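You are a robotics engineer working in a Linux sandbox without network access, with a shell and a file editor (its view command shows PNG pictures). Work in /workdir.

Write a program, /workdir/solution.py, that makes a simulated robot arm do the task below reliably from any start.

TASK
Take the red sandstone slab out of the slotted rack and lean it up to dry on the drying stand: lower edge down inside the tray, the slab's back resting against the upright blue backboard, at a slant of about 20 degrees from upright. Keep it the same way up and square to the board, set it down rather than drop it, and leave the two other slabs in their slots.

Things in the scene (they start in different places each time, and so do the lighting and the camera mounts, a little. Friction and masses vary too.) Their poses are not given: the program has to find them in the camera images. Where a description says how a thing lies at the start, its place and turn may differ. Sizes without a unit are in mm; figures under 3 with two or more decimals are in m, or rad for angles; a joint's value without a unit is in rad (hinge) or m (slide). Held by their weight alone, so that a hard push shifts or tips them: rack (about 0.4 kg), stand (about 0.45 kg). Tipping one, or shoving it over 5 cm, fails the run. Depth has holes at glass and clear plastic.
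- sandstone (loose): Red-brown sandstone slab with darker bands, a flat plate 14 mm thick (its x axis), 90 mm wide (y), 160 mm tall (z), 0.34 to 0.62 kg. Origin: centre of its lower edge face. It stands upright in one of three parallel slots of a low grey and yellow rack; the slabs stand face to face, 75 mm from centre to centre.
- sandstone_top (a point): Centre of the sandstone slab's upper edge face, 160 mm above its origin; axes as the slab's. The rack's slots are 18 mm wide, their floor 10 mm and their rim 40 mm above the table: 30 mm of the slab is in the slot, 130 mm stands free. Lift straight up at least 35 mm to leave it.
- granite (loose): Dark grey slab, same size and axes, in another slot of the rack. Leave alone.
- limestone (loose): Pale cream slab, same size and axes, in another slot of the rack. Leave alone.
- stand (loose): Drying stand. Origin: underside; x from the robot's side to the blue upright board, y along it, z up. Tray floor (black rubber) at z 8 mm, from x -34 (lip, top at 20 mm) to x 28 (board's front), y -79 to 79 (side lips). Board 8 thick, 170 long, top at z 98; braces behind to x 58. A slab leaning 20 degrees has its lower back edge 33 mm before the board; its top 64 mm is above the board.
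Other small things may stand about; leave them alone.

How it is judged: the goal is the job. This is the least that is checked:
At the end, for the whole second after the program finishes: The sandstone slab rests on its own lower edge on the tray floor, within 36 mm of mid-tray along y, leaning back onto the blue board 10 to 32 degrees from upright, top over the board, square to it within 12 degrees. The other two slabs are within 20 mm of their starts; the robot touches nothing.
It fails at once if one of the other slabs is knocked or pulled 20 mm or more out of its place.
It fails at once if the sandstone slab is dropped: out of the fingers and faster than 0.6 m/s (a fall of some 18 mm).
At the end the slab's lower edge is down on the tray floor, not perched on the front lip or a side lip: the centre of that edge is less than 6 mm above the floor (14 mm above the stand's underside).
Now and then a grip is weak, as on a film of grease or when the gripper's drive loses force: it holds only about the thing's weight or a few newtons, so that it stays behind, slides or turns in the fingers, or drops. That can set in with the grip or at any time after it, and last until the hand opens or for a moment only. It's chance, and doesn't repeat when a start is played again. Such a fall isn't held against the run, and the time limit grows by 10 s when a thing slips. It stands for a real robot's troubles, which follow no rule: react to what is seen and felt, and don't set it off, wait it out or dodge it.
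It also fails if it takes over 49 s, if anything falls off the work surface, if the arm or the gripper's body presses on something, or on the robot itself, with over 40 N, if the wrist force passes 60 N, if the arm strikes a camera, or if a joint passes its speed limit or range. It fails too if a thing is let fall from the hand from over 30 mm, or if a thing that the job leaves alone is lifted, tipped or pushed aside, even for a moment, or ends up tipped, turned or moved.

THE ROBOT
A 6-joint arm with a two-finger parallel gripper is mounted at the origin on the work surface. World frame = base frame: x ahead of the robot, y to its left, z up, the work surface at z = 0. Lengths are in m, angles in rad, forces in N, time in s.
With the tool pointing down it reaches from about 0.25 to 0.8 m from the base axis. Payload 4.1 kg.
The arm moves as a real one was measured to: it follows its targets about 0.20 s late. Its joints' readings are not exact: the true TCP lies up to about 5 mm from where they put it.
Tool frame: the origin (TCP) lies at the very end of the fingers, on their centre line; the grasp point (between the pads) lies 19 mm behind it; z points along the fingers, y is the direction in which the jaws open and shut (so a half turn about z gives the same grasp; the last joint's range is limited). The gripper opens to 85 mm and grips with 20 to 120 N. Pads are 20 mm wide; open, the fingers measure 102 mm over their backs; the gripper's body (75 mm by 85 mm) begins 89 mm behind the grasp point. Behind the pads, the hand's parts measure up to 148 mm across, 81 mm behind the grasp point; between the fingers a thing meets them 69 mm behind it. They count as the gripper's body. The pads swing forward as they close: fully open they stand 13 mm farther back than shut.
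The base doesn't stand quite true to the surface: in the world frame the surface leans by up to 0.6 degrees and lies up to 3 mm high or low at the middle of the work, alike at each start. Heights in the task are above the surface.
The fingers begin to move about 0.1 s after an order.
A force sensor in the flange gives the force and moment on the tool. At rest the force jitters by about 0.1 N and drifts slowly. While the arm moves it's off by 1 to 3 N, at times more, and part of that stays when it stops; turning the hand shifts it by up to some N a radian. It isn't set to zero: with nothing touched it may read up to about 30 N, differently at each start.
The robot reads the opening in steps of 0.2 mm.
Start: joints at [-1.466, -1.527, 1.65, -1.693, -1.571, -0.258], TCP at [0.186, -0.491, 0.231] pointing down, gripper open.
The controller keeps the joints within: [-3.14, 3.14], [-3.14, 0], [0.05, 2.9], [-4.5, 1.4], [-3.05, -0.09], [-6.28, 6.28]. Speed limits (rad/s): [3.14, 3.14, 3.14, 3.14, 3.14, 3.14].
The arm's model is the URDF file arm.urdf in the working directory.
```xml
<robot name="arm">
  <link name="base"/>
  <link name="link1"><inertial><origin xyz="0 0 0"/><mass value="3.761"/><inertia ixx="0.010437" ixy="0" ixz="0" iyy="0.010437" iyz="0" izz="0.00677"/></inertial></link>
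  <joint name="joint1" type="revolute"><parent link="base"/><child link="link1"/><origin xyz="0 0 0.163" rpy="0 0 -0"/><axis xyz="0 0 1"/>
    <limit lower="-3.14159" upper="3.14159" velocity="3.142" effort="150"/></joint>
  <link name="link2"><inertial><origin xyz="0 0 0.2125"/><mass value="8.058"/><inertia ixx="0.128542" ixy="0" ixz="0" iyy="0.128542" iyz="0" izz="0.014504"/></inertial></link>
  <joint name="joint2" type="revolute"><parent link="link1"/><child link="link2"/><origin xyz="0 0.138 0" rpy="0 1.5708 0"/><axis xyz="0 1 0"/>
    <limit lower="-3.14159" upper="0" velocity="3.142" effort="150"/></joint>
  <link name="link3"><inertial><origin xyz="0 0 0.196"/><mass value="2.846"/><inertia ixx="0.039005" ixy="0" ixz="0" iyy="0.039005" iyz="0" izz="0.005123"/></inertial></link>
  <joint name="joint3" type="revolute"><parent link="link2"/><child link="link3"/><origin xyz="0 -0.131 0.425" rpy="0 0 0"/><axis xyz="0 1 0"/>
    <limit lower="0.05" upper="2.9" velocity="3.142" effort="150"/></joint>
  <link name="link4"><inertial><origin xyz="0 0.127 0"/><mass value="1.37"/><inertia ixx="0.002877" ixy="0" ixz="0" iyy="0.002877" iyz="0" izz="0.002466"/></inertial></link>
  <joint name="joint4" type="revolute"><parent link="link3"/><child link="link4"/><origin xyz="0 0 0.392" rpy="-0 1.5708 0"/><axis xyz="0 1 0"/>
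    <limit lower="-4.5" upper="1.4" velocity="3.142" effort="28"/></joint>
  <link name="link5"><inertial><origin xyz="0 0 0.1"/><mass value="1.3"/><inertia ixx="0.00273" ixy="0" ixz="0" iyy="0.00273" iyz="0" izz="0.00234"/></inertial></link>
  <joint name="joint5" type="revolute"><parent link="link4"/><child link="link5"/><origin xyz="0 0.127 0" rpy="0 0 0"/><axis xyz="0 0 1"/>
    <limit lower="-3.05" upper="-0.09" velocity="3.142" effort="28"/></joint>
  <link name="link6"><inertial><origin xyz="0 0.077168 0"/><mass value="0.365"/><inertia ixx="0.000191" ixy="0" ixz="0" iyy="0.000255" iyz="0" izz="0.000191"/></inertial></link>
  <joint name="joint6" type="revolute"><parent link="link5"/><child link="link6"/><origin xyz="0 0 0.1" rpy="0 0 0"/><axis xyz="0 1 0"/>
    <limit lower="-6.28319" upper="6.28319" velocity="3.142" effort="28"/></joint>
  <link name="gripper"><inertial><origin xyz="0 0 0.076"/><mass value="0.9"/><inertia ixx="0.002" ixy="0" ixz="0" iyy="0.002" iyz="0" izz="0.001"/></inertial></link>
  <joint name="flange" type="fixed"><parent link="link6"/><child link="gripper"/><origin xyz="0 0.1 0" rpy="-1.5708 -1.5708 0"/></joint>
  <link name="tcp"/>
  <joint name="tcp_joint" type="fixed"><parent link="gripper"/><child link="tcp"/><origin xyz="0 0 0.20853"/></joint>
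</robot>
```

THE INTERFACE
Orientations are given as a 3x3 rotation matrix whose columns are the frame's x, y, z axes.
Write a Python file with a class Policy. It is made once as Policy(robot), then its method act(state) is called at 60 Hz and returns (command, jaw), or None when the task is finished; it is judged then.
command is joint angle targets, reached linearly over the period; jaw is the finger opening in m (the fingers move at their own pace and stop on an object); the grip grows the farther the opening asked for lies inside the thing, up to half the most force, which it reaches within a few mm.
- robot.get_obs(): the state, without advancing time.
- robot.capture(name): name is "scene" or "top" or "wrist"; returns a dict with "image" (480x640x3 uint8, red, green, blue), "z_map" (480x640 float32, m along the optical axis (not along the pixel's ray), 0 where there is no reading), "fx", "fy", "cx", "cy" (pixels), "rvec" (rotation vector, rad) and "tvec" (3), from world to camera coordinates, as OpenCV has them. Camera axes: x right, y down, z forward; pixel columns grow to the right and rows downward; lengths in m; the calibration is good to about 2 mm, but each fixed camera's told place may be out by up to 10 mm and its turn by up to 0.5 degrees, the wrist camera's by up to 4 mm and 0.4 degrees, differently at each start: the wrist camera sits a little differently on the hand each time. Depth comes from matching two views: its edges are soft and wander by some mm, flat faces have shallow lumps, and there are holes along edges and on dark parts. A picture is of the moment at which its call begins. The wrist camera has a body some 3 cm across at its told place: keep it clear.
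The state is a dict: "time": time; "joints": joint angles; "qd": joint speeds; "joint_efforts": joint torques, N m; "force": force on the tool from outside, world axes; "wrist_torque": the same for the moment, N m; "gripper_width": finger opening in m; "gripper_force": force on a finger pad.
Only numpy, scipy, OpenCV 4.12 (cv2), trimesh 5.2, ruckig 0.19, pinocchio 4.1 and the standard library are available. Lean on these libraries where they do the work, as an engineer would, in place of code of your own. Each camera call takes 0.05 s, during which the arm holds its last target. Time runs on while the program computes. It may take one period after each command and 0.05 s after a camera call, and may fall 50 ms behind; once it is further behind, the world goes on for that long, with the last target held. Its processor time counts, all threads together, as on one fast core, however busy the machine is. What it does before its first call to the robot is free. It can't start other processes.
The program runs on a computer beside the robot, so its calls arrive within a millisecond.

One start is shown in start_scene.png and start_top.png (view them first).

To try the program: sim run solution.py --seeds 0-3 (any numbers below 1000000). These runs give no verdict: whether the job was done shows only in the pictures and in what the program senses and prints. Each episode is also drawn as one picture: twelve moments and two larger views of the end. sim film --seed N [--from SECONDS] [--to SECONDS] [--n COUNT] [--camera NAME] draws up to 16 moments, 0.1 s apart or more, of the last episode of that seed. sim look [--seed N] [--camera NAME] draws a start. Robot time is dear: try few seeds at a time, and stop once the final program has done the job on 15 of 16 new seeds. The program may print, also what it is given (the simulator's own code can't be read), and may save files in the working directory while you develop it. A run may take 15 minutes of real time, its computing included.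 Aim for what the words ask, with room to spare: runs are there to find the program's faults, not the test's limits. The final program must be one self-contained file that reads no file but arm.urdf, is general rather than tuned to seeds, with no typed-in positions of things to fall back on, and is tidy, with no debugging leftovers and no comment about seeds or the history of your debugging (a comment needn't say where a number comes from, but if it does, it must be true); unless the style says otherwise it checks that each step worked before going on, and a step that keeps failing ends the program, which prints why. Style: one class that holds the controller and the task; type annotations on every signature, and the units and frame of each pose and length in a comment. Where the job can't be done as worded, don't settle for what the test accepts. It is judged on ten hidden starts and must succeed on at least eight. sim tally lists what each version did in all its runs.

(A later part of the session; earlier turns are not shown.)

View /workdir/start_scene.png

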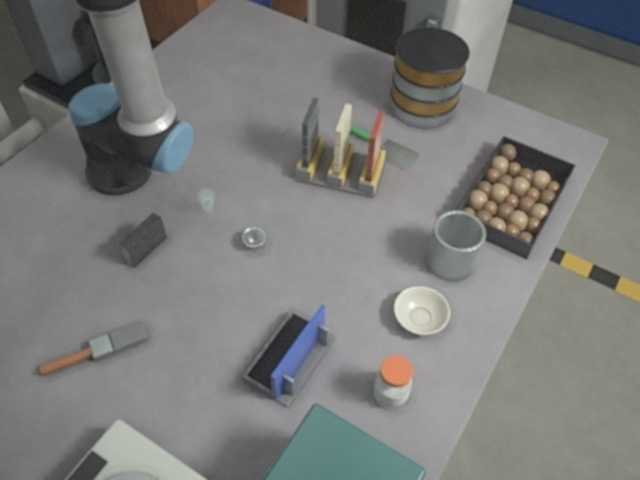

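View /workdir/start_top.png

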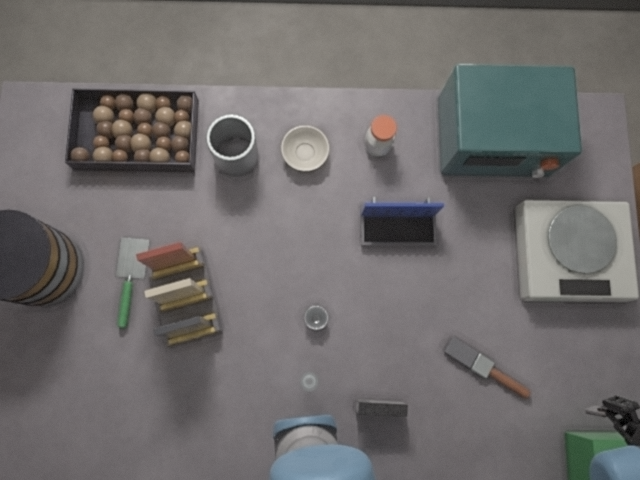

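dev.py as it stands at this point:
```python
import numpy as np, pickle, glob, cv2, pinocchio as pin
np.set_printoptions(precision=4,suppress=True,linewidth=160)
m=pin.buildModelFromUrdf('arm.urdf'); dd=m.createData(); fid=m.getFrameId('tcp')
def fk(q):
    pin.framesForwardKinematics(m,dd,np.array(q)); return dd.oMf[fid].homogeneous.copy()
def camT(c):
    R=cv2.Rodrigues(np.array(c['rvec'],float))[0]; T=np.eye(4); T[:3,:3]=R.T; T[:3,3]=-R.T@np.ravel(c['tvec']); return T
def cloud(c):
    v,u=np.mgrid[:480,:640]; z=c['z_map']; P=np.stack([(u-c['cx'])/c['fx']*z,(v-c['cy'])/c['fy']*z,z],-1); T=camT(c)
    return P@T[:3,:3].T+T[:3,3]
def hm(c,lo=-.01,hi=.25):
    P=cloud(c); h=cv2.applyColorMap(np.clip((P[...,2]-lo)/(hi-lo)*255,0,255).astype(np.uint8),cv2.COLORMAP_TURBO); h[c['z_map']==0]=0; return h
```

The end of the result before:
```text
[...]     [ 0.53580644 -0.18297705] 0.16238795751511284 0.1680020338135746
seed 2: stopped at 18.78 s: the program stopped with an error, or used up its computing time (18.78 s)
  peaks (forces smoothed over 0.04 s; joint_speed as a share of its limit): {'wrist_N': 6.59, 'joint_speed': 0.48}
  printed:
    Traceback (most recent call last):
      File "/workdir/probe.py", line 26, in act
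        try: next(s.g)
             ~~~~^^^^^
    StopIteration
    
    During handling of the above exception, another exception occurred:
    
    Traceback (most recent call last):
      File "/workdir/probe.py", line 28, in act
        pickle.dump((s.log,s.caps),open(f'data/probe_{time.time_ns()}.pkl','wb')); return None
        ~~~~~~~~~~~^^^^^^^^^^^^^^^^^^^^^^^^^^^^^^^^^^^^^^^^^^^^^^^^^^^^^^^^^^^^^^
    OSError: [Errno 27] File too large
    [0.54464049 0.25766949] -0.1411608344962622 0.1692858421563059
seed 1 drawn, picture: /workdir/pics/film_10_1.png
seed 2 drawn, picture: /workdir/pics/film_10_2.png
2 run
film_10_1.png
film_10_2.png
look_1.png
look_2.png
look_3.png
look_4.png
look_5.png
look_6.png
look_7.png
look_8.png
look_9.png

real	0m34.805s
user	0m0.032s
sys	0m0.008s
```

```bash
cd /workdir; ls -la data/probe*; cat > t2.py <<'E'
from dev import *
for n,f in enumerate(sorted(glob.glob('data/probe_*'))):
    u=pickle._Unpickler(open(f,'rb'))
    try: u.load()
    except Exception as e: print(e)
    caps=[v for v in u.memo.values() if isinstance(v,dict) and 'tag' in v and 'z_map' in v]
    log=max((v for v in u.memo.values() if isinstance(v,list)),key=len)
    print(len(log),[c['tag'] for c in caps]); pickle.dump((log,caps),open(f'data/p{n}.pkl','wb'))
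E
python t2.py; python -c "import matplotlib"
```

View /workdir/pics/film_10_2.png

```text
-rw-r--r-- 1 agent agent 67108864 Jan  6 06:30 data/probe_1799217035078009352.pkl
-rw-r--r-- 1 agent agent 67108864 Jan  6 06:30 data/probe_1799217041496418873.pkl

1022 ['top', 'start', 'stand', 'slab', 'above', 'around', 'grip', 'lifted', 'watch', 'watch', 'watch', 'watch', 'watch', 'watch', 'watch', 'watch', 'watch', 'watch', 'watch', 'watch', 'watch', 'watch', 'watch', 'watch', 'watch', 'watch', 'watch', 'watch', 'watch', 'watch']

1022 ['top', 'start', 'stand', 'slab', 'above', 'around', 'grip', 'lifted', 'watch', 'watch', 'watch', 'watch', 'watch', 'watch', 'watch', 'watch', 'watch', 'watch', 'watch', 'watch', 'watch', 'watch', 'watch', 'watch', 'watch', 'watch', 'watch', 'watch', 'watch', 'watch']
Traceback (most recent call last):
  File "<string>", line 1, in <module>
    import matplotlib
ModuleNotFoundError: No module named 'matplotlib'
```

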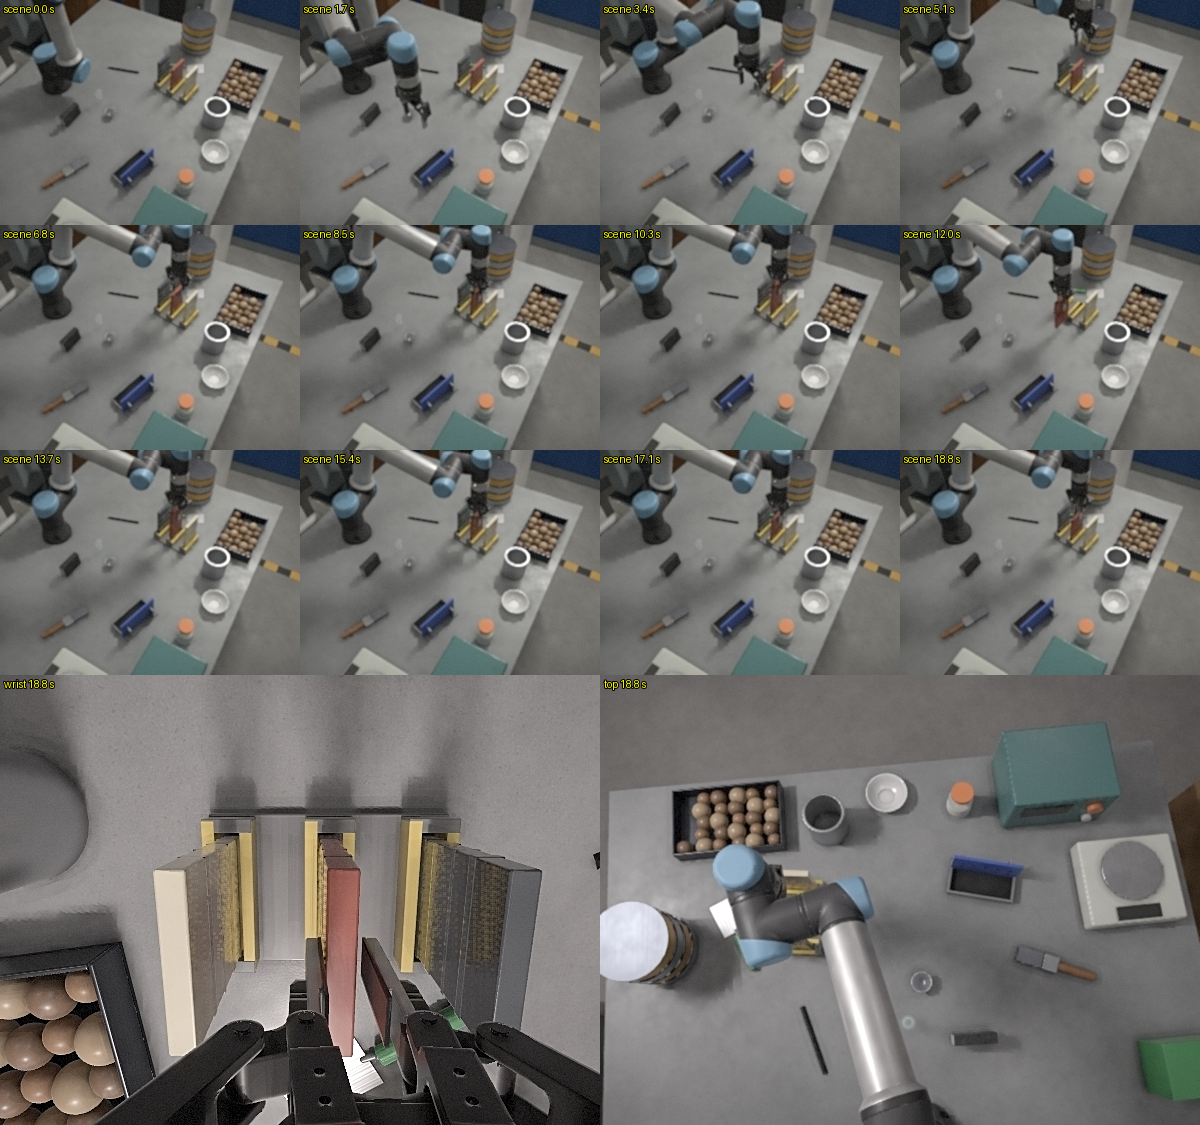

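```bash
cd /workdir; rm data/probe_*; cat > t3.py <<'E'
from dev import *
log,caps=pickle.load(open('data/p0.pkl','rb'))
sel=[caps[i] for i in (2,3,4,5,6,-1)]
r=[]
for k in(0,3): r+=[np.hstack([c['image'][...,::-1] for c in sel[k:k+3]]),np.hstack([hm(c) for c in sel[k:k+3]])]
cv2.imwrite('m.png',np.vstack(r))
for st,q,j in log[::6]:
    a=fk(st['joints']);b=fk(q)
    print(f"{st['time']:.2f}",(b[:3,3]*1e3).round(1),((a-b)[:3,3]*1e3).round(1),(st['force']-log[0][0]['force']).round(1),(st['wrist_torque']-log[0][0]['wrist_torque']).round(2),round(st['gripper_width']*1e3,1),round(st['gripper_force'],1))
E
python t3.py
```

View /workdir/m.png

```text
0.00 [ 187.  -489.4  231.2] [-0.7 -1.4 -0. ] [0. 0. 0.] [0. 0. 0.] 85.5 0.0
0.20 [ 190.3 -482.5  231.2] [-3.8 -7.9 -0.1] [-0.2 -0.4 -0.1] [-0.05  0.02  0.01] 85.5 0.0
0.30 [ 197.7 -466.9  231.4] [ -9.7 -20.4  -0.4] [-0.5 -0.7  0.2] [-0.11  0.02 -0.02] 85.0 0.0
0.40 [ 210.1 -440.8  231.7] [-17.9 -37.8  -0.5] [-0.5 -1.5  0.9] [-0.17  0.07  0.01] 85.0 0.0
0.50 [ 227.8 -403.5  232.1] [-27.4 -58.2  -0.7] [-1.  -0.3  0.8] [-0.18  0.07 -0.03] 85.0 0.0
0.60 [ 250.6 -355.6  232.7] [-37.  -79.7  -0.7] [-0.9 -1.1 -0.1] [-0.18  0.07 -0.  ] 85.0 0.0
0.70 [ 277.9 -298.2  233.3] [ -45.6 -100.1   -0.5] [-0.4 -1.8 -1.7] [-0.19  0.08  0.01] 85.0 0.0
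0.80 [ 308.7 -233.3  234.1] [ -52.5 -118.    -0.4] [-1.4 -2.5  0.3] [-0.16  0.08  0.  ] 85.0 0.0
0.90 [ 342.  -163.2  234.9] [ -57.2 -132.2   -0.5] [-1.  -0.7  0. ] [-0.14  0.04  0.01] 85.0 0.0
1.00 [376.4 -90.8 235.7] [ -59.6 -141.8   -0.8] [-0.7 -1.9  1.8] [-0.09  0.01 -0.  ] 85.0 0.0
1.10 [410.6 -18.8 236.5] [ -60.1 -146.5   -1.1] [-2.9 -0.6 -0.3] [-0.04 -0.    0.01] 85.0 0.0
1.20 [443.3  49.8 237.3] [ -58.9 -146.    -1.1] [-0.6 -0.6 -1.1] [-0.01 -0.01  0.02] 85.0 0.0
1.30 [473.1 112.5 238. ] [ -55.8 -139.8   -0.4] [-1.5 -0.4  2.6] [ 0.02 -0.03  0.02] 85.0 0.0
1.40 [498.9 166.9 238.7] [ -50.7 -127.7    0.4] [ 0.8  0.7 -0.8] [ 0.08 -0.07  0.04] 85.0 0.0
1.50 [520.1 211.4 239.2] [ -43.9 -110.4    1. ] [-0.7  0.1 -0.4] [ 0.09 -0.07  0.04] 85.0 0.0
1.60 [536.  244.9 239.5] [-35.7 -89.4   1.2] [-1.8  3.  -1.8] [ 0.13 -0.09  0.02] 85.0 0.0
1.70 [546.7 267.4 239.8] [-26.8 -66.6   1. ] [-1.9 -0.3 -0.6] [ 0.16 -0.1   0.02] 85.0 0.0
1.80 [552.6 279.9 239.9] [-18.  -44.3   0.6] [-1.7  1.7  1.5] [ 0.16 -0.08  0.03] 85.0 0.0
1.90 [554.8 284.5 240. ] [-10.2 -25.    0.3] [-0.3  0.8  1. ] [ 0.14 -0.08  0.04] 85.0 0.0
2.00 [555.1 285.  240. ] [ -4.6 -11.3   0. ] [-0.9  0.3 -0.2] [ 0.09 -0.06  0.03] 85.0 0.0
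2.10 [555.1 285.  240. ] [-1.9 -4.4 -0. ] [-1.1 -0.2 -0.1] [ 0.04 -0.05  0.03] 85.0 0.0
2.20 [555.1 285.  240. ] [-0.7 -1.6 -0.1] [-1.1 -0.5 -0.6] [ 0.   -0.02  0.03] 85.0 0.0
2.30 [555.1 285.  240. ] [-0.2 -0.6 -0. ] [-1.  -0.5 -0.2] [-0.02 -0.02  0.03] 85.0 0.0
2.40 [555.1 285.  240. ] [-0.1 -0.2 -0. ] [-1.4 -0.7  0. ] [-0.01 -0.01  0.03] 85.0 0.0
2.50 [555.1 285.  240. ] [-0.  -0.1  0. ] [-1.3 -0.6 -0.1] [-0.03 -0.03  0.03] 85.0 0.0
2.60 [555.1 285.  240. ] [-0. -0. -0.] [-1.4 -0.7 -0.4] [-0.02 -0.02  0.04] 85.0 0.0
2.75 [554.6 281.5 240. ] [ 0.5  3.5 -0. ] [-1.2 -0.6 -0.1] [-0.01 -0.    0.03] 85.0 0.0
2.85 [553.  270.2 240. ] [ 1.8 13.5 -0. ] [-1.   0.1  0. ] [ 0.05 -0.02  0.04] 85.0 0.0
2.95 [550.1 248.7 240. ] [ 4.  29.4 -0.1] [-1.9  0.7  0.2] [ 0.1  -0.03  0.04] 85.0 0.0
3.05 [545.8 216.8 240. ] [ 6.7 48.6 -0.1] [-1.   0.2 -0.7] [ 0.14 -0.03  0.03] 85.0 0.0
3.15 [540.2 175.5 240. ] [ 9.7 67.6  0. ] [-0.5  1.5  0.7] [ 0.15 -0.03  0.04] 85.0 0.0
3.25 [533.6 127.4 240. ] [12.5 83.9  0.2] [-0.1  2.5 -1.3] [ 0.13 -0.02  0.04] 85.0 0.0
3.35 [526.6  75.6 240. ] [14.7 95.2  0.4] [-2.4 -0.3 -0.8] [ 0.1  -0.03  0.02] 85.0 0.0
3.45 [519.5  23.9 240. ] [ 16.1 100.3   0.5] [-0.9  0.9  1.3] [ 0.03 -0.02  0.03] 85.0 0.0
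3.55 [513.  -24.2 240. ] [16.3 98.6  0.4] [-1.4  0.7 -1.3] [-0.02 -0.03  0.04] 85.0 0.0
3.65 [507.4 -65.5 240. ] [15.3 90.3  0.3] [-0.5 -0.  -2.2] [-0.08  0.01  0.03] 85.0 0.0
3.75 [503.  -97.5 240. ] [13.1 76.4  0.2] [ 1.7 -0.2 -0.1] [-0.11 -0.01  0.01] 85.0 0.0
3.85 [ 500.1 -118.9  240. ] [10.2 58.4  0.2] [ 0.1 -0.1 -1.3] [-0.17  0.01  0.02] 85.0 0.0
3.95 [ 498.6 -130.2  240. ] [ 6.8 38.9 -0. ] [-2.4 -1.4 -2.7] [-0.18  0.02  0.02] 85.0 0.0
4.05 [ 498.1 -133.6  240. ] [ 3.7 21.  -0. ] [-0.4  0.1  0.3] [-0.18  0.02  0.01] 85.0 0.0
4.15 [ 498.1 -133.8  240. ] [ 1.6  9.  -0. ] [-0.2 -0.8  0.4] [-0.13  0.01  0.01] 85.0 0.0
4.25 [ 498.1 -133.8  240. ] [ 0.6  3.4 -0. ] [-0.5 -0.6 -0.3] [-0.07  0.    0.02] 85.0 0.0
4.35 [ 498.1 -133.8  240. ] [ 0.2  1.3 -0. ] [-0.6  0.4  0.3] [-0.03  0.01  0.02] 85.0 0.0
4.45 [ 498.1 -133.8  240. ] [ 0.1  0.5 -0. ] [-0.7  0.2 -0.1] [-0.02 -0.01  0.01] 85.0 0.0
4.55 [ 498.1 -133.8  240. ] [0.  0.2 0. ] [-0.4  0.3 -0.2] [ 0.   -0.01  0.01] 85.0 0.0
4.65 [ 498.1 -133.8  240. ] [0.  0.1 0. ] [-0.5  0.1 -0.1] [-0.01 -0.    0.  ] 85.0 0.0
4.80 [ 498.6 -134.5  239.3] [-0.5  0.7  0.8] [-0.5  0.5 -0.1] [ 0.   -0.01  0.01] 85.0 0.0
4.90 [ 502.5 -139.5  233.9] [-4.2  5.5  5.8] [-0.9  0.5  0.2] [0.   0.02 0.01] 83.5 0.0
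5.00 [ 510.4 -149.8  223.1] [-10.4  13.6  14.6] [-1.5  0.1  0.9] [0.05 0.04 0.  ] 69.1 0.0
5.10 [ 520.3 -162.7  209.4] [-15.7  20.7  22.2] [-0.9  1.2  0.6] [0.05 0.04 0.01] 54.1 0.0
5.20 [ 529.2 -174.3  197.1] [-17.1  22.7  24.4] [-1.1  0.6  0.8] [0.01 0.02 0.01] 40.4 0.0
5.30 [ 534.5 -181.2  189.8] [-13.9  18.5  19.9] [-0.9 -0.7  0.6] [-0.04 -0.04  0.01] 39.9 0.0
5.40 [ 535.8 -183.   188. ] [-8.  10.6 11.3] [-0.6 -1.  -0.7] [-0.08 -0.05  0.01] 39.9 0.0
5.50 [ 535.8 -183.   188. ] [-3.5  4.5  4.6] [-0.5 -0.7 -0.1] [-0.07 -0.04  0.02] 39.9 0.0
5.60 [ 535.8 -183.   188. ] [-1.4  1.7  1.7] [-0.8  0.3 -0.1] [-0.04 -0.02 -0.  ] 39.9 0.0
5.70 [ 535.8 -183.   188. ] [-0.5  0.6  0.6] [-0.9 -0.   0.1] [-0.02 -0.01 -0.  ] 39.9 0.0
5.80 [ 535.8 -183.   188. ] [-0.2  0.3  0.2] [-0.8  0.1  0.4] [-0.02 -0.02  0.01] 39.9 0.0
5.90 [ 535.8 -183.   188. ] [-0.1  0.1  0.1] [-0.9  0.1  0.4] [-0.01 -0.01  0.01] 39.9 0.0
6.00 [ 535.8 -183.   188. ] [-0.   0.   0.1] [-1.2 -0.1  0.5] [-0.01 -0.    0.  ] 39.9 0.0
6.15 [ 535.8 -183.   186.3] [ 0.  -0.   1.7] [-1.   0.1  0.5] [-0.02 -0.    0.  ] 39.9 0.0
6.25 [ 535.8 -183.   180.4] [ 0.1 -0.   7.1] [-1.   0.4  1. ] [-0.02 -0.02  0.  ] 39.9 0.0
6.35 [ 535.8 -183.   169.5] [ 0.1 -0.1 15. ] [-1.1 -0.2  0.5] [-0.02  0.01  0.  ] 39.9 0.0
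6.45 [ 535.8 -183.   154.9] [ 0.2 -0.1 23.2] [-0.  -0.2  0.6] [-0.01 -0.    0.01] 39.9 0.0
6.55 [ 535.8 -183.   138.5] [ 0.2 -0.1 28.9] [-0.6  0.9  1.5] [-0.01 -0.    0.03] 39.9 0.0
6.65 [ 535.8 -183.   123. ] [ 0.3 -0.2 30.6] [-0.5 -0.7  0.8] [-0.03 -0.    0.01] 39.9 0.0
6.75 [ 535.8 -183.   110.7] [ 0.3 -0.2 27.8] [-0.  -0.2  0.8] [-0.02 -0.01  0.01] 39.9 0.0
6.85 [ 535.8 -183.   103.1] [ 0.2 -0.1 21.3] [-0.5  0.4 -0.6] [-0.01 -0.01  0.02] 39.9 0.0
6.95 [ 535.8 -183.   100.2] [ 0.1 -0.1 12.9] [-1.4  0.2  0.3] [-0.03 -0.01  0.01] 39.9 0.0
7.05 [ 535.8 -183.   100. ] [-0.   0.   5.8] [ 0.1 -0.3 -0.5] [-0.03 -0.    0.01] 39.9 0.0
7.15 [ 535.8 -183.   100. ] [-0.   0.   2.2] [-0.7  0.3  0.4] [-0.02  0.    0.02] 39.9 0.0
7.25 [ 535.8 -183.   100. ] [-0.   0.   0.8] [-0.8 -0.3  0.3] [-0.02  0.    0.01] 39.9 0.0
7.35 [ 535.8 -183.   100. ] [-0.  -0.   0.3] [-0.9 -0.5  0.5] [-0.03  0.01  0.01] 39.9 0.0
7.45 [ 535.8 -183.   100. ] [ 0.  -0.   0.1] [-0.6 -0.3  0.6] [-0.01 -0.    0.02] 39.9 0.0
7.55 [ 535.8 -183.   100. ] [0. 0. 0.] [-0.7 -0.3  0.6] [-0.03 -0.01  0.01] 39.9 0.0
7.70 [ 535.8 -183.   100. ] [-0. -0. -0.] [-0.6 -0.4  0.6] [-0.02 -0.01  0.01] 39.9 0.0
7.80 [ 535.8 -183.   100. ] [ 0.  0. -0.] [-0.8 -0.3  0.8] [-0.03 -0.01  0.02] 38.7 0.0
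7.90 [ 535.8 -183.   100. ] [-0. -0.  0.] [-0.7 -0.3  0.6] [-0.03 -0.01  0.01] 24.0 0.0
8.00 [ 535.8 -183.   100. ] [-0.2 -0.2  0.1] [-2.  -1.1  2.6] [-0.39  0.42 -0.  ] 13.0 59.3
8.10 [ 535.8 -183.   100. ] [-0.1 -0.2  0.1] [-1.7 -1.3  2.3] [-0.27  0.47 -0.  ] 13.0 58.9
8.20 [ 535.8 -183.   100. ] [-0.1 -0.2  0.1] [-1.6 -1.2  2.1] [-0.29  0.47  0.  ] 13.0 58.9
8.30 [ 535.8 -183.   100. ] [-0.1 -0.2  0.1] [-1.7 -1.3  2.3] [-0.29  0.46 -0.02] 13.0 58.9
8.40 [ 535.8 -183.   100. ] [-0.1 -0.2  0.1] [-1.5 -1.2  2.3] [-0.27  0.46 -0.02] 13.0 58.9
8.50 [ 535.8 -183.   100. ] [-0.1 -0.2  0.1] [-1.4 -1.2  2.3] [-0.27  0.46 -0.  ] 13.0 58.9
8.65 [ 535.8 -183.   100.2] [-0.1 -0.2 -0.1] [-1.7 -1.2  2.1] [-0.26  0.47  0.  ] 13.0 58.9
8.75 [ 535.8 -183.   102. ] [-0.1 -0.2 -1.9] [-0.8 -1.6 -0. ] [-0.37  0.2  -0.02] 13.0 58.8
8.85 [ 535.8 -183.   106.2] [-0.3  0.2 -5.8] [-0.4 -0.3 -5.8] [0.01 0.02 0.03] 13.0 58.5
8.95 [ 535.8 -183.   112.7] [ -0.4   0.3 -10.2] [-0.7 -0.2 -6.6] [-0.    0.01  0.01] 13.0 58.4
9.05 [ 535.8 -183.   120.6] [ -0.4   0.2 -13.8] [ 0.1 -0.2 -7. ] [ 0.01 -0.    0.02] 13.0 58.4
9.15 [ 535.8 -183.   128.8] [ -0.3   0.2 -15.8] [-0.3 -0.2 -5.9] [-0.01 -0.01  0.03] 13.0 58.4
9.25 [ 535.8 -183.   135.8] [ -0.3   0.2 -15.6] [ 0.1  0.2 -6. ] [ 0.01 -0.02  0.02] 13.0 58.4
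9.35 [ 535.8 -183.   140.9] [ -0.3   0.2 -13.1] [-0.8 -0.5 -6. ] [-0.    0.02 -0.  ] 13.0 58.4
9.45 [ 535.8 -183.   143.4] [-0.2  0.1 -9.1] [-0.7  0.1 -6.1] [0.01 0.01 0.02] 13.0 58.4
9.55 [ 535.8 -183.   144. ] [-0.2  0.1 -5. ] [-0.2  0.4 -5.7] [-0.    0.01  0.02] 13.0 58.5
9.65 [ 535.8 -183.   144. ] [-0.2  0.2 -2.4] [-0.3 -0.3 -5.9] [-0.    0.    0.02] 13.0 58.4
9.75 [ 535.8 -183.   144. ] [-0.3  0.1 -1.2] [-0.4  0.  -5.7] [ 0.01 -0.01  0.02] 13.0 58.4
9.85 [ 535.8 -183.   144. ] [-0.3  0.2 -0.8] [-0.8 -0.1 -6. ] [0.01 0.01 0.01] 13.0 58.4
9.95 [ 535.8 -183.   144. ] [-0.3  0.2 -0.6] [-0.8 -0.1 -6.3] [ 0.   -0.01  0.01] 13.0 58.4
10.05 [ 535.8 -183.   144. ] [-0.3  0.2 -0.6] [-0.7  0.  -6.1] [-0.    0.    0.01] 13.0 58.4
10.15 [ 535.8 -183.   144. ] [-0.3  0.2 -0.6] [-0.6 -0.1 -6.2] [ 0.   -0.    0.02] 13.0 58.4
10.50 [ 533.7 -170.   144. ] [  1.6 -11.7  -0.6] [-0.2 -0.4 -6. ] [-0.05 -0.01  0.03] 13.0 58.4
10.90 [ 525.3 -118.8  144. ] [  5.9 -36.8  -0.5] [-0.3 -0.4 -5.1] [-0.01 -0.01  0.02] 13.0 58.4
11.30 [517.7 -72.5 144. ] [  4.7 -29.2  -0.5] [-0.9  0.6 -5.6] [0.11 0.01 0.01] 13.0 58.4
11.70 [516.4 -64.6 144. ] [ 0.3 -3.6 -0.5] [-0.8 -0.4 -6.4] [0.08 0.02 0.02] 13.0 58.4
11.80 [516.4 -64.6 144. ] [-0.1 -1.3 -0.5] [-0.5 -0.3 -6. ] [0.06 0.02 0.01] 13.0 58.4
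11.90 [516.4 -64.6 144. ] [-0.3 -0.4 -0.5] [-0.5 -0.5 -5.7] [0.01 0.01 0.03] 13.0 58.4
12.00 [516.4 -64.6 144. ] [-0.3 -0.  -0.5] [-0.2 -1.1 -6.1] [0.01 0.01 0.02] 13.0 58.4
12.10 [516.4 -64.6 144. ] [-0.3  0.1 -0.5] [-0.3 -0.8 -6.1] [ 0.01 -0.01  0.02] 13.0 58.4
12.20 [516.4 -64.6 144. ] [-0.3  0.1 -0.5] [-0.3 -0.7 -6.1] [-0.    0.    0.03] 13.0 58.4
12.30 [516.4 -64.7 144. ] [-0.4  0.2 -0.5] [-0.4 -0.7 -5.8] [-0.02 -0.    0.03] 13.0 58.4
12.45 [516.6 -65.9 144. ] [-0.6  1.4 -0.5] [-0.3 -0.9 -5.7] [0.02 0.01 0.02] 13.0 58.4
12.55 [517.2 -69.6 144. ] [-1.1  4.6 -0.5] [-0.3 -0.4 -5.5] [0.05 0.01 0.01] 13.0 58.4
12.65 [518.3 -76.1 144. ] [-1.8  9.3 -0.5] [-0.5  0.5 -5.2] [0.08 0.02 0.02] 13.0 58.4
12.75 [519.9 -85.6 144. ] [-2.7 14.9 -0.5] [-1.3  0.2 -5.2] [0.1  0.04 0.02] 13.0 58.4
12.85 [521.8 -97.7 144. ] [-3.6 20.2 -0.5] [-0.3  1.1 -5.8] [0.09 0.01 0.03] 13.0 58.4
12.95 [ 524.1 -111.5  144. ] [-4.3 24.8 -0.5] [-0.2  1.1 -4.9] [0.1  0.03 0.02] 13.0 58.4
13.05 [ 526.5 -126.2  144. ] [-4.7 27.8 -0.5] [-1.1  1.1 -5.3] [0.07 0.02 0.02] 13.0 58.4
13.15 [ 528.9 -140.8  144. ] [-4.8 29.1 -0.5] [-0.8  1.3 -5. ] [0.02 0.02 0.03] 13.0 58.4
13.25 [ 531.1 -154.1  144. ] [-4.7 28.3 -0.5] [ 0.6  1.4 -5.4] [-0.01  0.01  0.01] 13.0 58.4
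13.35 [ 532.9 -165.4  144. ] [-4.2 25.6 -0.5] [ 0.2 -0.1 -6.1] [-0.04 -0.    0.  ] 13.0 58.4
13.45 [ 534.3 -173.9  144. ] [-3.6 21.3 -0.6] [-0.9 -0.9 -5.5] [-0.06 -0.01  0.01] 13.0 58.4
13.55 [ 535.2 -179.5  144. ] [-2.8 16.  -0.5] [-0.5  0.2 -5.4] [-0.09 -0.01  0.01] 13.0 58.4
13.65 [ 535.7 -182.3  144. ] [-1.9 10.4 -0.5] [ 0.2 -0.2 -6.2] [-0.08 -0.01  0.01] 13.0 58.4
13.75 [ 535.8 -183.   144. ] [-1.2  5.5 -0.6] [ 0.  -0.2 -5.7] [-0.1  -0.01  0.04] 13.0 58.4
13.85 [ 535.8 -183.   144. ] [-0.6  2.4 -0.6] [-0.2  0.3 -6.5] [-0.05 -0.02  0.01] 13.0 58.4
13.95 [ 535.8 -183.   144. ] [-0.5  1.  -0.6] [-0.8  0.4 -6.1] [-0.02 -0.01  0.02] 13.0 58.4
14.05 [ 535.8 -183.   144. ] [-0.4  0.5 -0.6] [-0.5  0.4 -5.9] [-0.01 -0.02  0.01] 13.0 58.4
14.15 [ 535.8 -183.   144. ] [-0.3  0.3 -0.6] [-0.4  0.5 -6. ] [-0.01  0.01  0.  ] 13.0 58.4
14.25 [ 535.8 -183.   144. ] [-0.3  0.2 -0.6] [-0.6  0.6 -5.8] [ 0.01 -0.    0.01] 13.0 58.4
14.35 [ 535.8 -183.   144. ] [-0.3  0.2 -0.6] [-0.5  0.4 -5.9] [ 0.   -0.01  0.02] 13.0 58.4
14.50 [ 535.8 -183.   143.6] [-0.3  0.2 -0.2] [-0.6  0.7 -6.1] [ 0.01 -0.    0.02] 13.0 58.4
14.60 [ 535.8 -183.   141.5] [-0.3  0.2  1.8] [-0.5  0.6 -5.9] [ 0.02 -0.01  0.02] 13.0 58.4
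14.70 [ 535.8 -183.   137. ] [-0.3  0.2  5.4] [-0.2  0.4 -5.5] [0.01 0.   0.01] 13.0 58.4
14.80 [ 535.8 -183.   130.4] [-0.3  0.2  9.6] [-0.3 -0.  -5.2] [0.01 0.01 0.01] 13.0 58.4
14.90 [ 535.8 -183.   122.5] [-0.2  0.2 12.8] [-0.4 -0.3 -5. ] [-0.   -0.    0.01] 13.0 58.4
15.00 [ 535.8 -183.   114.7] [-0.2  0.2 14.4] [ 0.  -0.8 -4.6] [-0.02  0.01  0.02] 13.0 58.4
15.10 [ 535.8 -183.   108. ] [-0.2  0.2 13.8] [-0.8 -1.1 -5. ] [-0.02 -0.01  0.02] 13.0 58.4
15.20 [ 535.8 -183.   103.5] [-0.3  0.2 11.1] [-0.6 -0.6 -6.5] [-0.01 -0.    0.02] 13.0 58.4
15.30 [ 535.8 -183.   101.4] [-0.3  0.2  7.1] [-0.9  0.4 -6.2] [-0.   -0.01  0.04] 13.0 58.4
15.40 [ 535.8 -183.   101. ] [-0.3  0.2  3.3] [-0.  -0.2 -5.5] [-0.02 -0.01  0.02] 13.0 58.4
15.50 [ 535.8 -183.   101. ] [-0.4  0.3  0.9] [-0.2 -0.3 -5.8] [-0.01  0.01  0.02] 13.0 58.4
15.60 [ 535.8 -183.   101. ] [-0.3  0.2  0. ] [-0.6 -0.4 -5.7] [0.   0.   0.03] 13.0 58.4
15.70 [ 535.8 -183.   101. ] [-0.4  0.2 -0.3] [-0.6 -0.5 -5.7] [0.   0.01 0.03] 13.0 58.4
15.80 [ 535.8 -183.   101. ] [-0.3  0.2 -0.5] [-0.5 -0.2 -5.7] [-0.    0.    0.03] 13.0 58.3
15.90 [ 535.8 -183.   101. ] [-0.3  0.2 -0.5] [-0.6 -0.2 -5.5] [0.   0.01 0.01] 13.0 58.3
16.00 [ 535.8 -183.   101. ] [-0.4  0.2 -0.6] [-0.7 -0.3 -5.6] [-0.01  0.01  0.01] 13.0 58.3
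16.10 [ 535.8 -183.   101. ] [-0.3  0.2 -0.5] [-0.5 -0.2 -5.4] [-0. -0.  0.] 13.0 58.3
16.20 [ 535.8 -183.   101. ] [-0.1  0.  -0.3] [-1.2 -0.1  0.4] [-0.03 -0.01  0.01] 19.6 0.0
16.30 [ 535.8 -183.   101. ] [-0.  0. -0.] [-0.8  0.   0.2] [-0.01 -0.01  0.  ] 20.1 0.0
16.40 [ 535.8 -183.   101. ] [0. 0. 0.] [-0.6 -0.2  0.2] [-0.02  0.    0.02] 20.1 0.0
16.50 [ 535.8 -183.   101. ] [ 0. -0.  0.] [-0.7 -0.2  0.3] [-0.03  0.01  0.02] 20.1 0.0
16.65 [ 535.8 -183.   104.3] [-0.   0.  -3.3] [-0.7 -0.1  0.2] [-0.02  0.01  0.01] 20.1 0.0
16.75 [ 535.8 -183.   112.8] [ -0.1   0.  -10.7] [-1.  0. -0.] [ 0.   -0.    0.02] 20.1 0.0
16.85 [ 535.8 -183.   122.3] [ -0.1   0.  -15.8] [-0.2 -0.  -1.2] [-0.01 -0.01  0.03] 20.1 0.0
16.95 [ 535.8 -183.   127.5] [  0.   -0.  -13.6] [-0.7 -0.4  0.4] [-0.01 -0.02  0.  ] 20.1 0.0
17.05 [ 535.8 -183.   128. ] [ 0.1 -0.1 -7. ] [-0.3 -0.1  0. ] [-0.01 -0.01  0.03] 20.1 0.0
17.15 [ 535.8 -183.   128. ] [ 0.1 -0.1 -2.8] [-0.1  0.4 -0.2] [-0.02 -0.01  0.02] 20.1 0.0
17.25 [ 535.8 -183.   128. ] [ 0. -0. -1.] [-0.5  0.1 -0.5] [-0.01 -0.01  0.01] 20.1 0.0
17.35 [ 535.8 -183.   128. ] [ 0.  -0.  -0.4] [-0.4 -0.1 -0.8] [ 0.01 -0.    0.01] 20.1 0.0
17.45 [ 535.8 -183.   128. ] [ 0.  -0.  -0.1] [-0.4  0.1 -0.3] [-0.01 -0.02  0.02] 20.1 0.0
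17.55 [ 535.8 -183.   128. ] [-0.   0.  -0.1] [-0.4 -0.1 -0.5] [-0.   -0.01  0.01] 20.1 0.0
17.70 [ 535.8 -183.   128.7] [-0.  -0.  -0.7] [-0.3  0.  -0.5] [-0.02 -0.01  0.  ] 20.1 0.0
17.80 [ 535.8 -183.   133.2] [-0.1  0.  -5. ] [-0.6  0.  -0.7] [ 0.01 -0.01  0.01] 20.1 0.0
17.90 [ 535.8 -183.   140.5] [ -0.1   0.  -10.4] [-0.1  0.2 -0.8] [-0.   -0.01  0.01] 20.1 0.0
18.00 [ 535.8 -183.   146.3] [ -0.1   0.  -11.6] [-0.6 -0.1 -0.4] [-0.01 -0.02  0.01] 20.1 0.0
18.10 [ 535.8 -183.   148. ] [ 0.  -0.  -7.6] [ 0.2 -0.2 -0.2] [ 0.   -0.01  0.03] 20.1 0.0
18.20 [ 535.8 -183.   148. ] [ 0.1 -0.1 -3.3] [-0.  -0.3  0.3] [-0.01 -0.01  0.01] 20.1 0.0
18.30 [ 535.8 -183.   148. ] [ 0.1 -0.  -1.3] [-0.2 -0.1 -0.3] [-0.02 -0.01  0.01] 20.1 0.0
18.40 [ 535.8 -183.   148. ] [ 0.   0.  -0.5] [-0.1 -0.4 -0.4] [-0.01 -0.    0.01] 20.1 0.0
18.50 [ 535.8 -183.   148. ] [-0.  -0.  -0.2] [-0.6 -0.4 -0.2] [-0.01 -0.01  0.02] 20.1 0.0
18.60 [ 535.8 -183.   148. ] [ 0.  -0.  -0.1] [-0.7 -0.3 -0.4] [ 0.   -0.02  0.  ] 20.1 0.0
18.70 [ 535.8 -183.   148. ] [ 0.  0. -0.] [-0.4 -0.2 -0.3] [-0.   -0.02  0.02] 20.1 0.0
```

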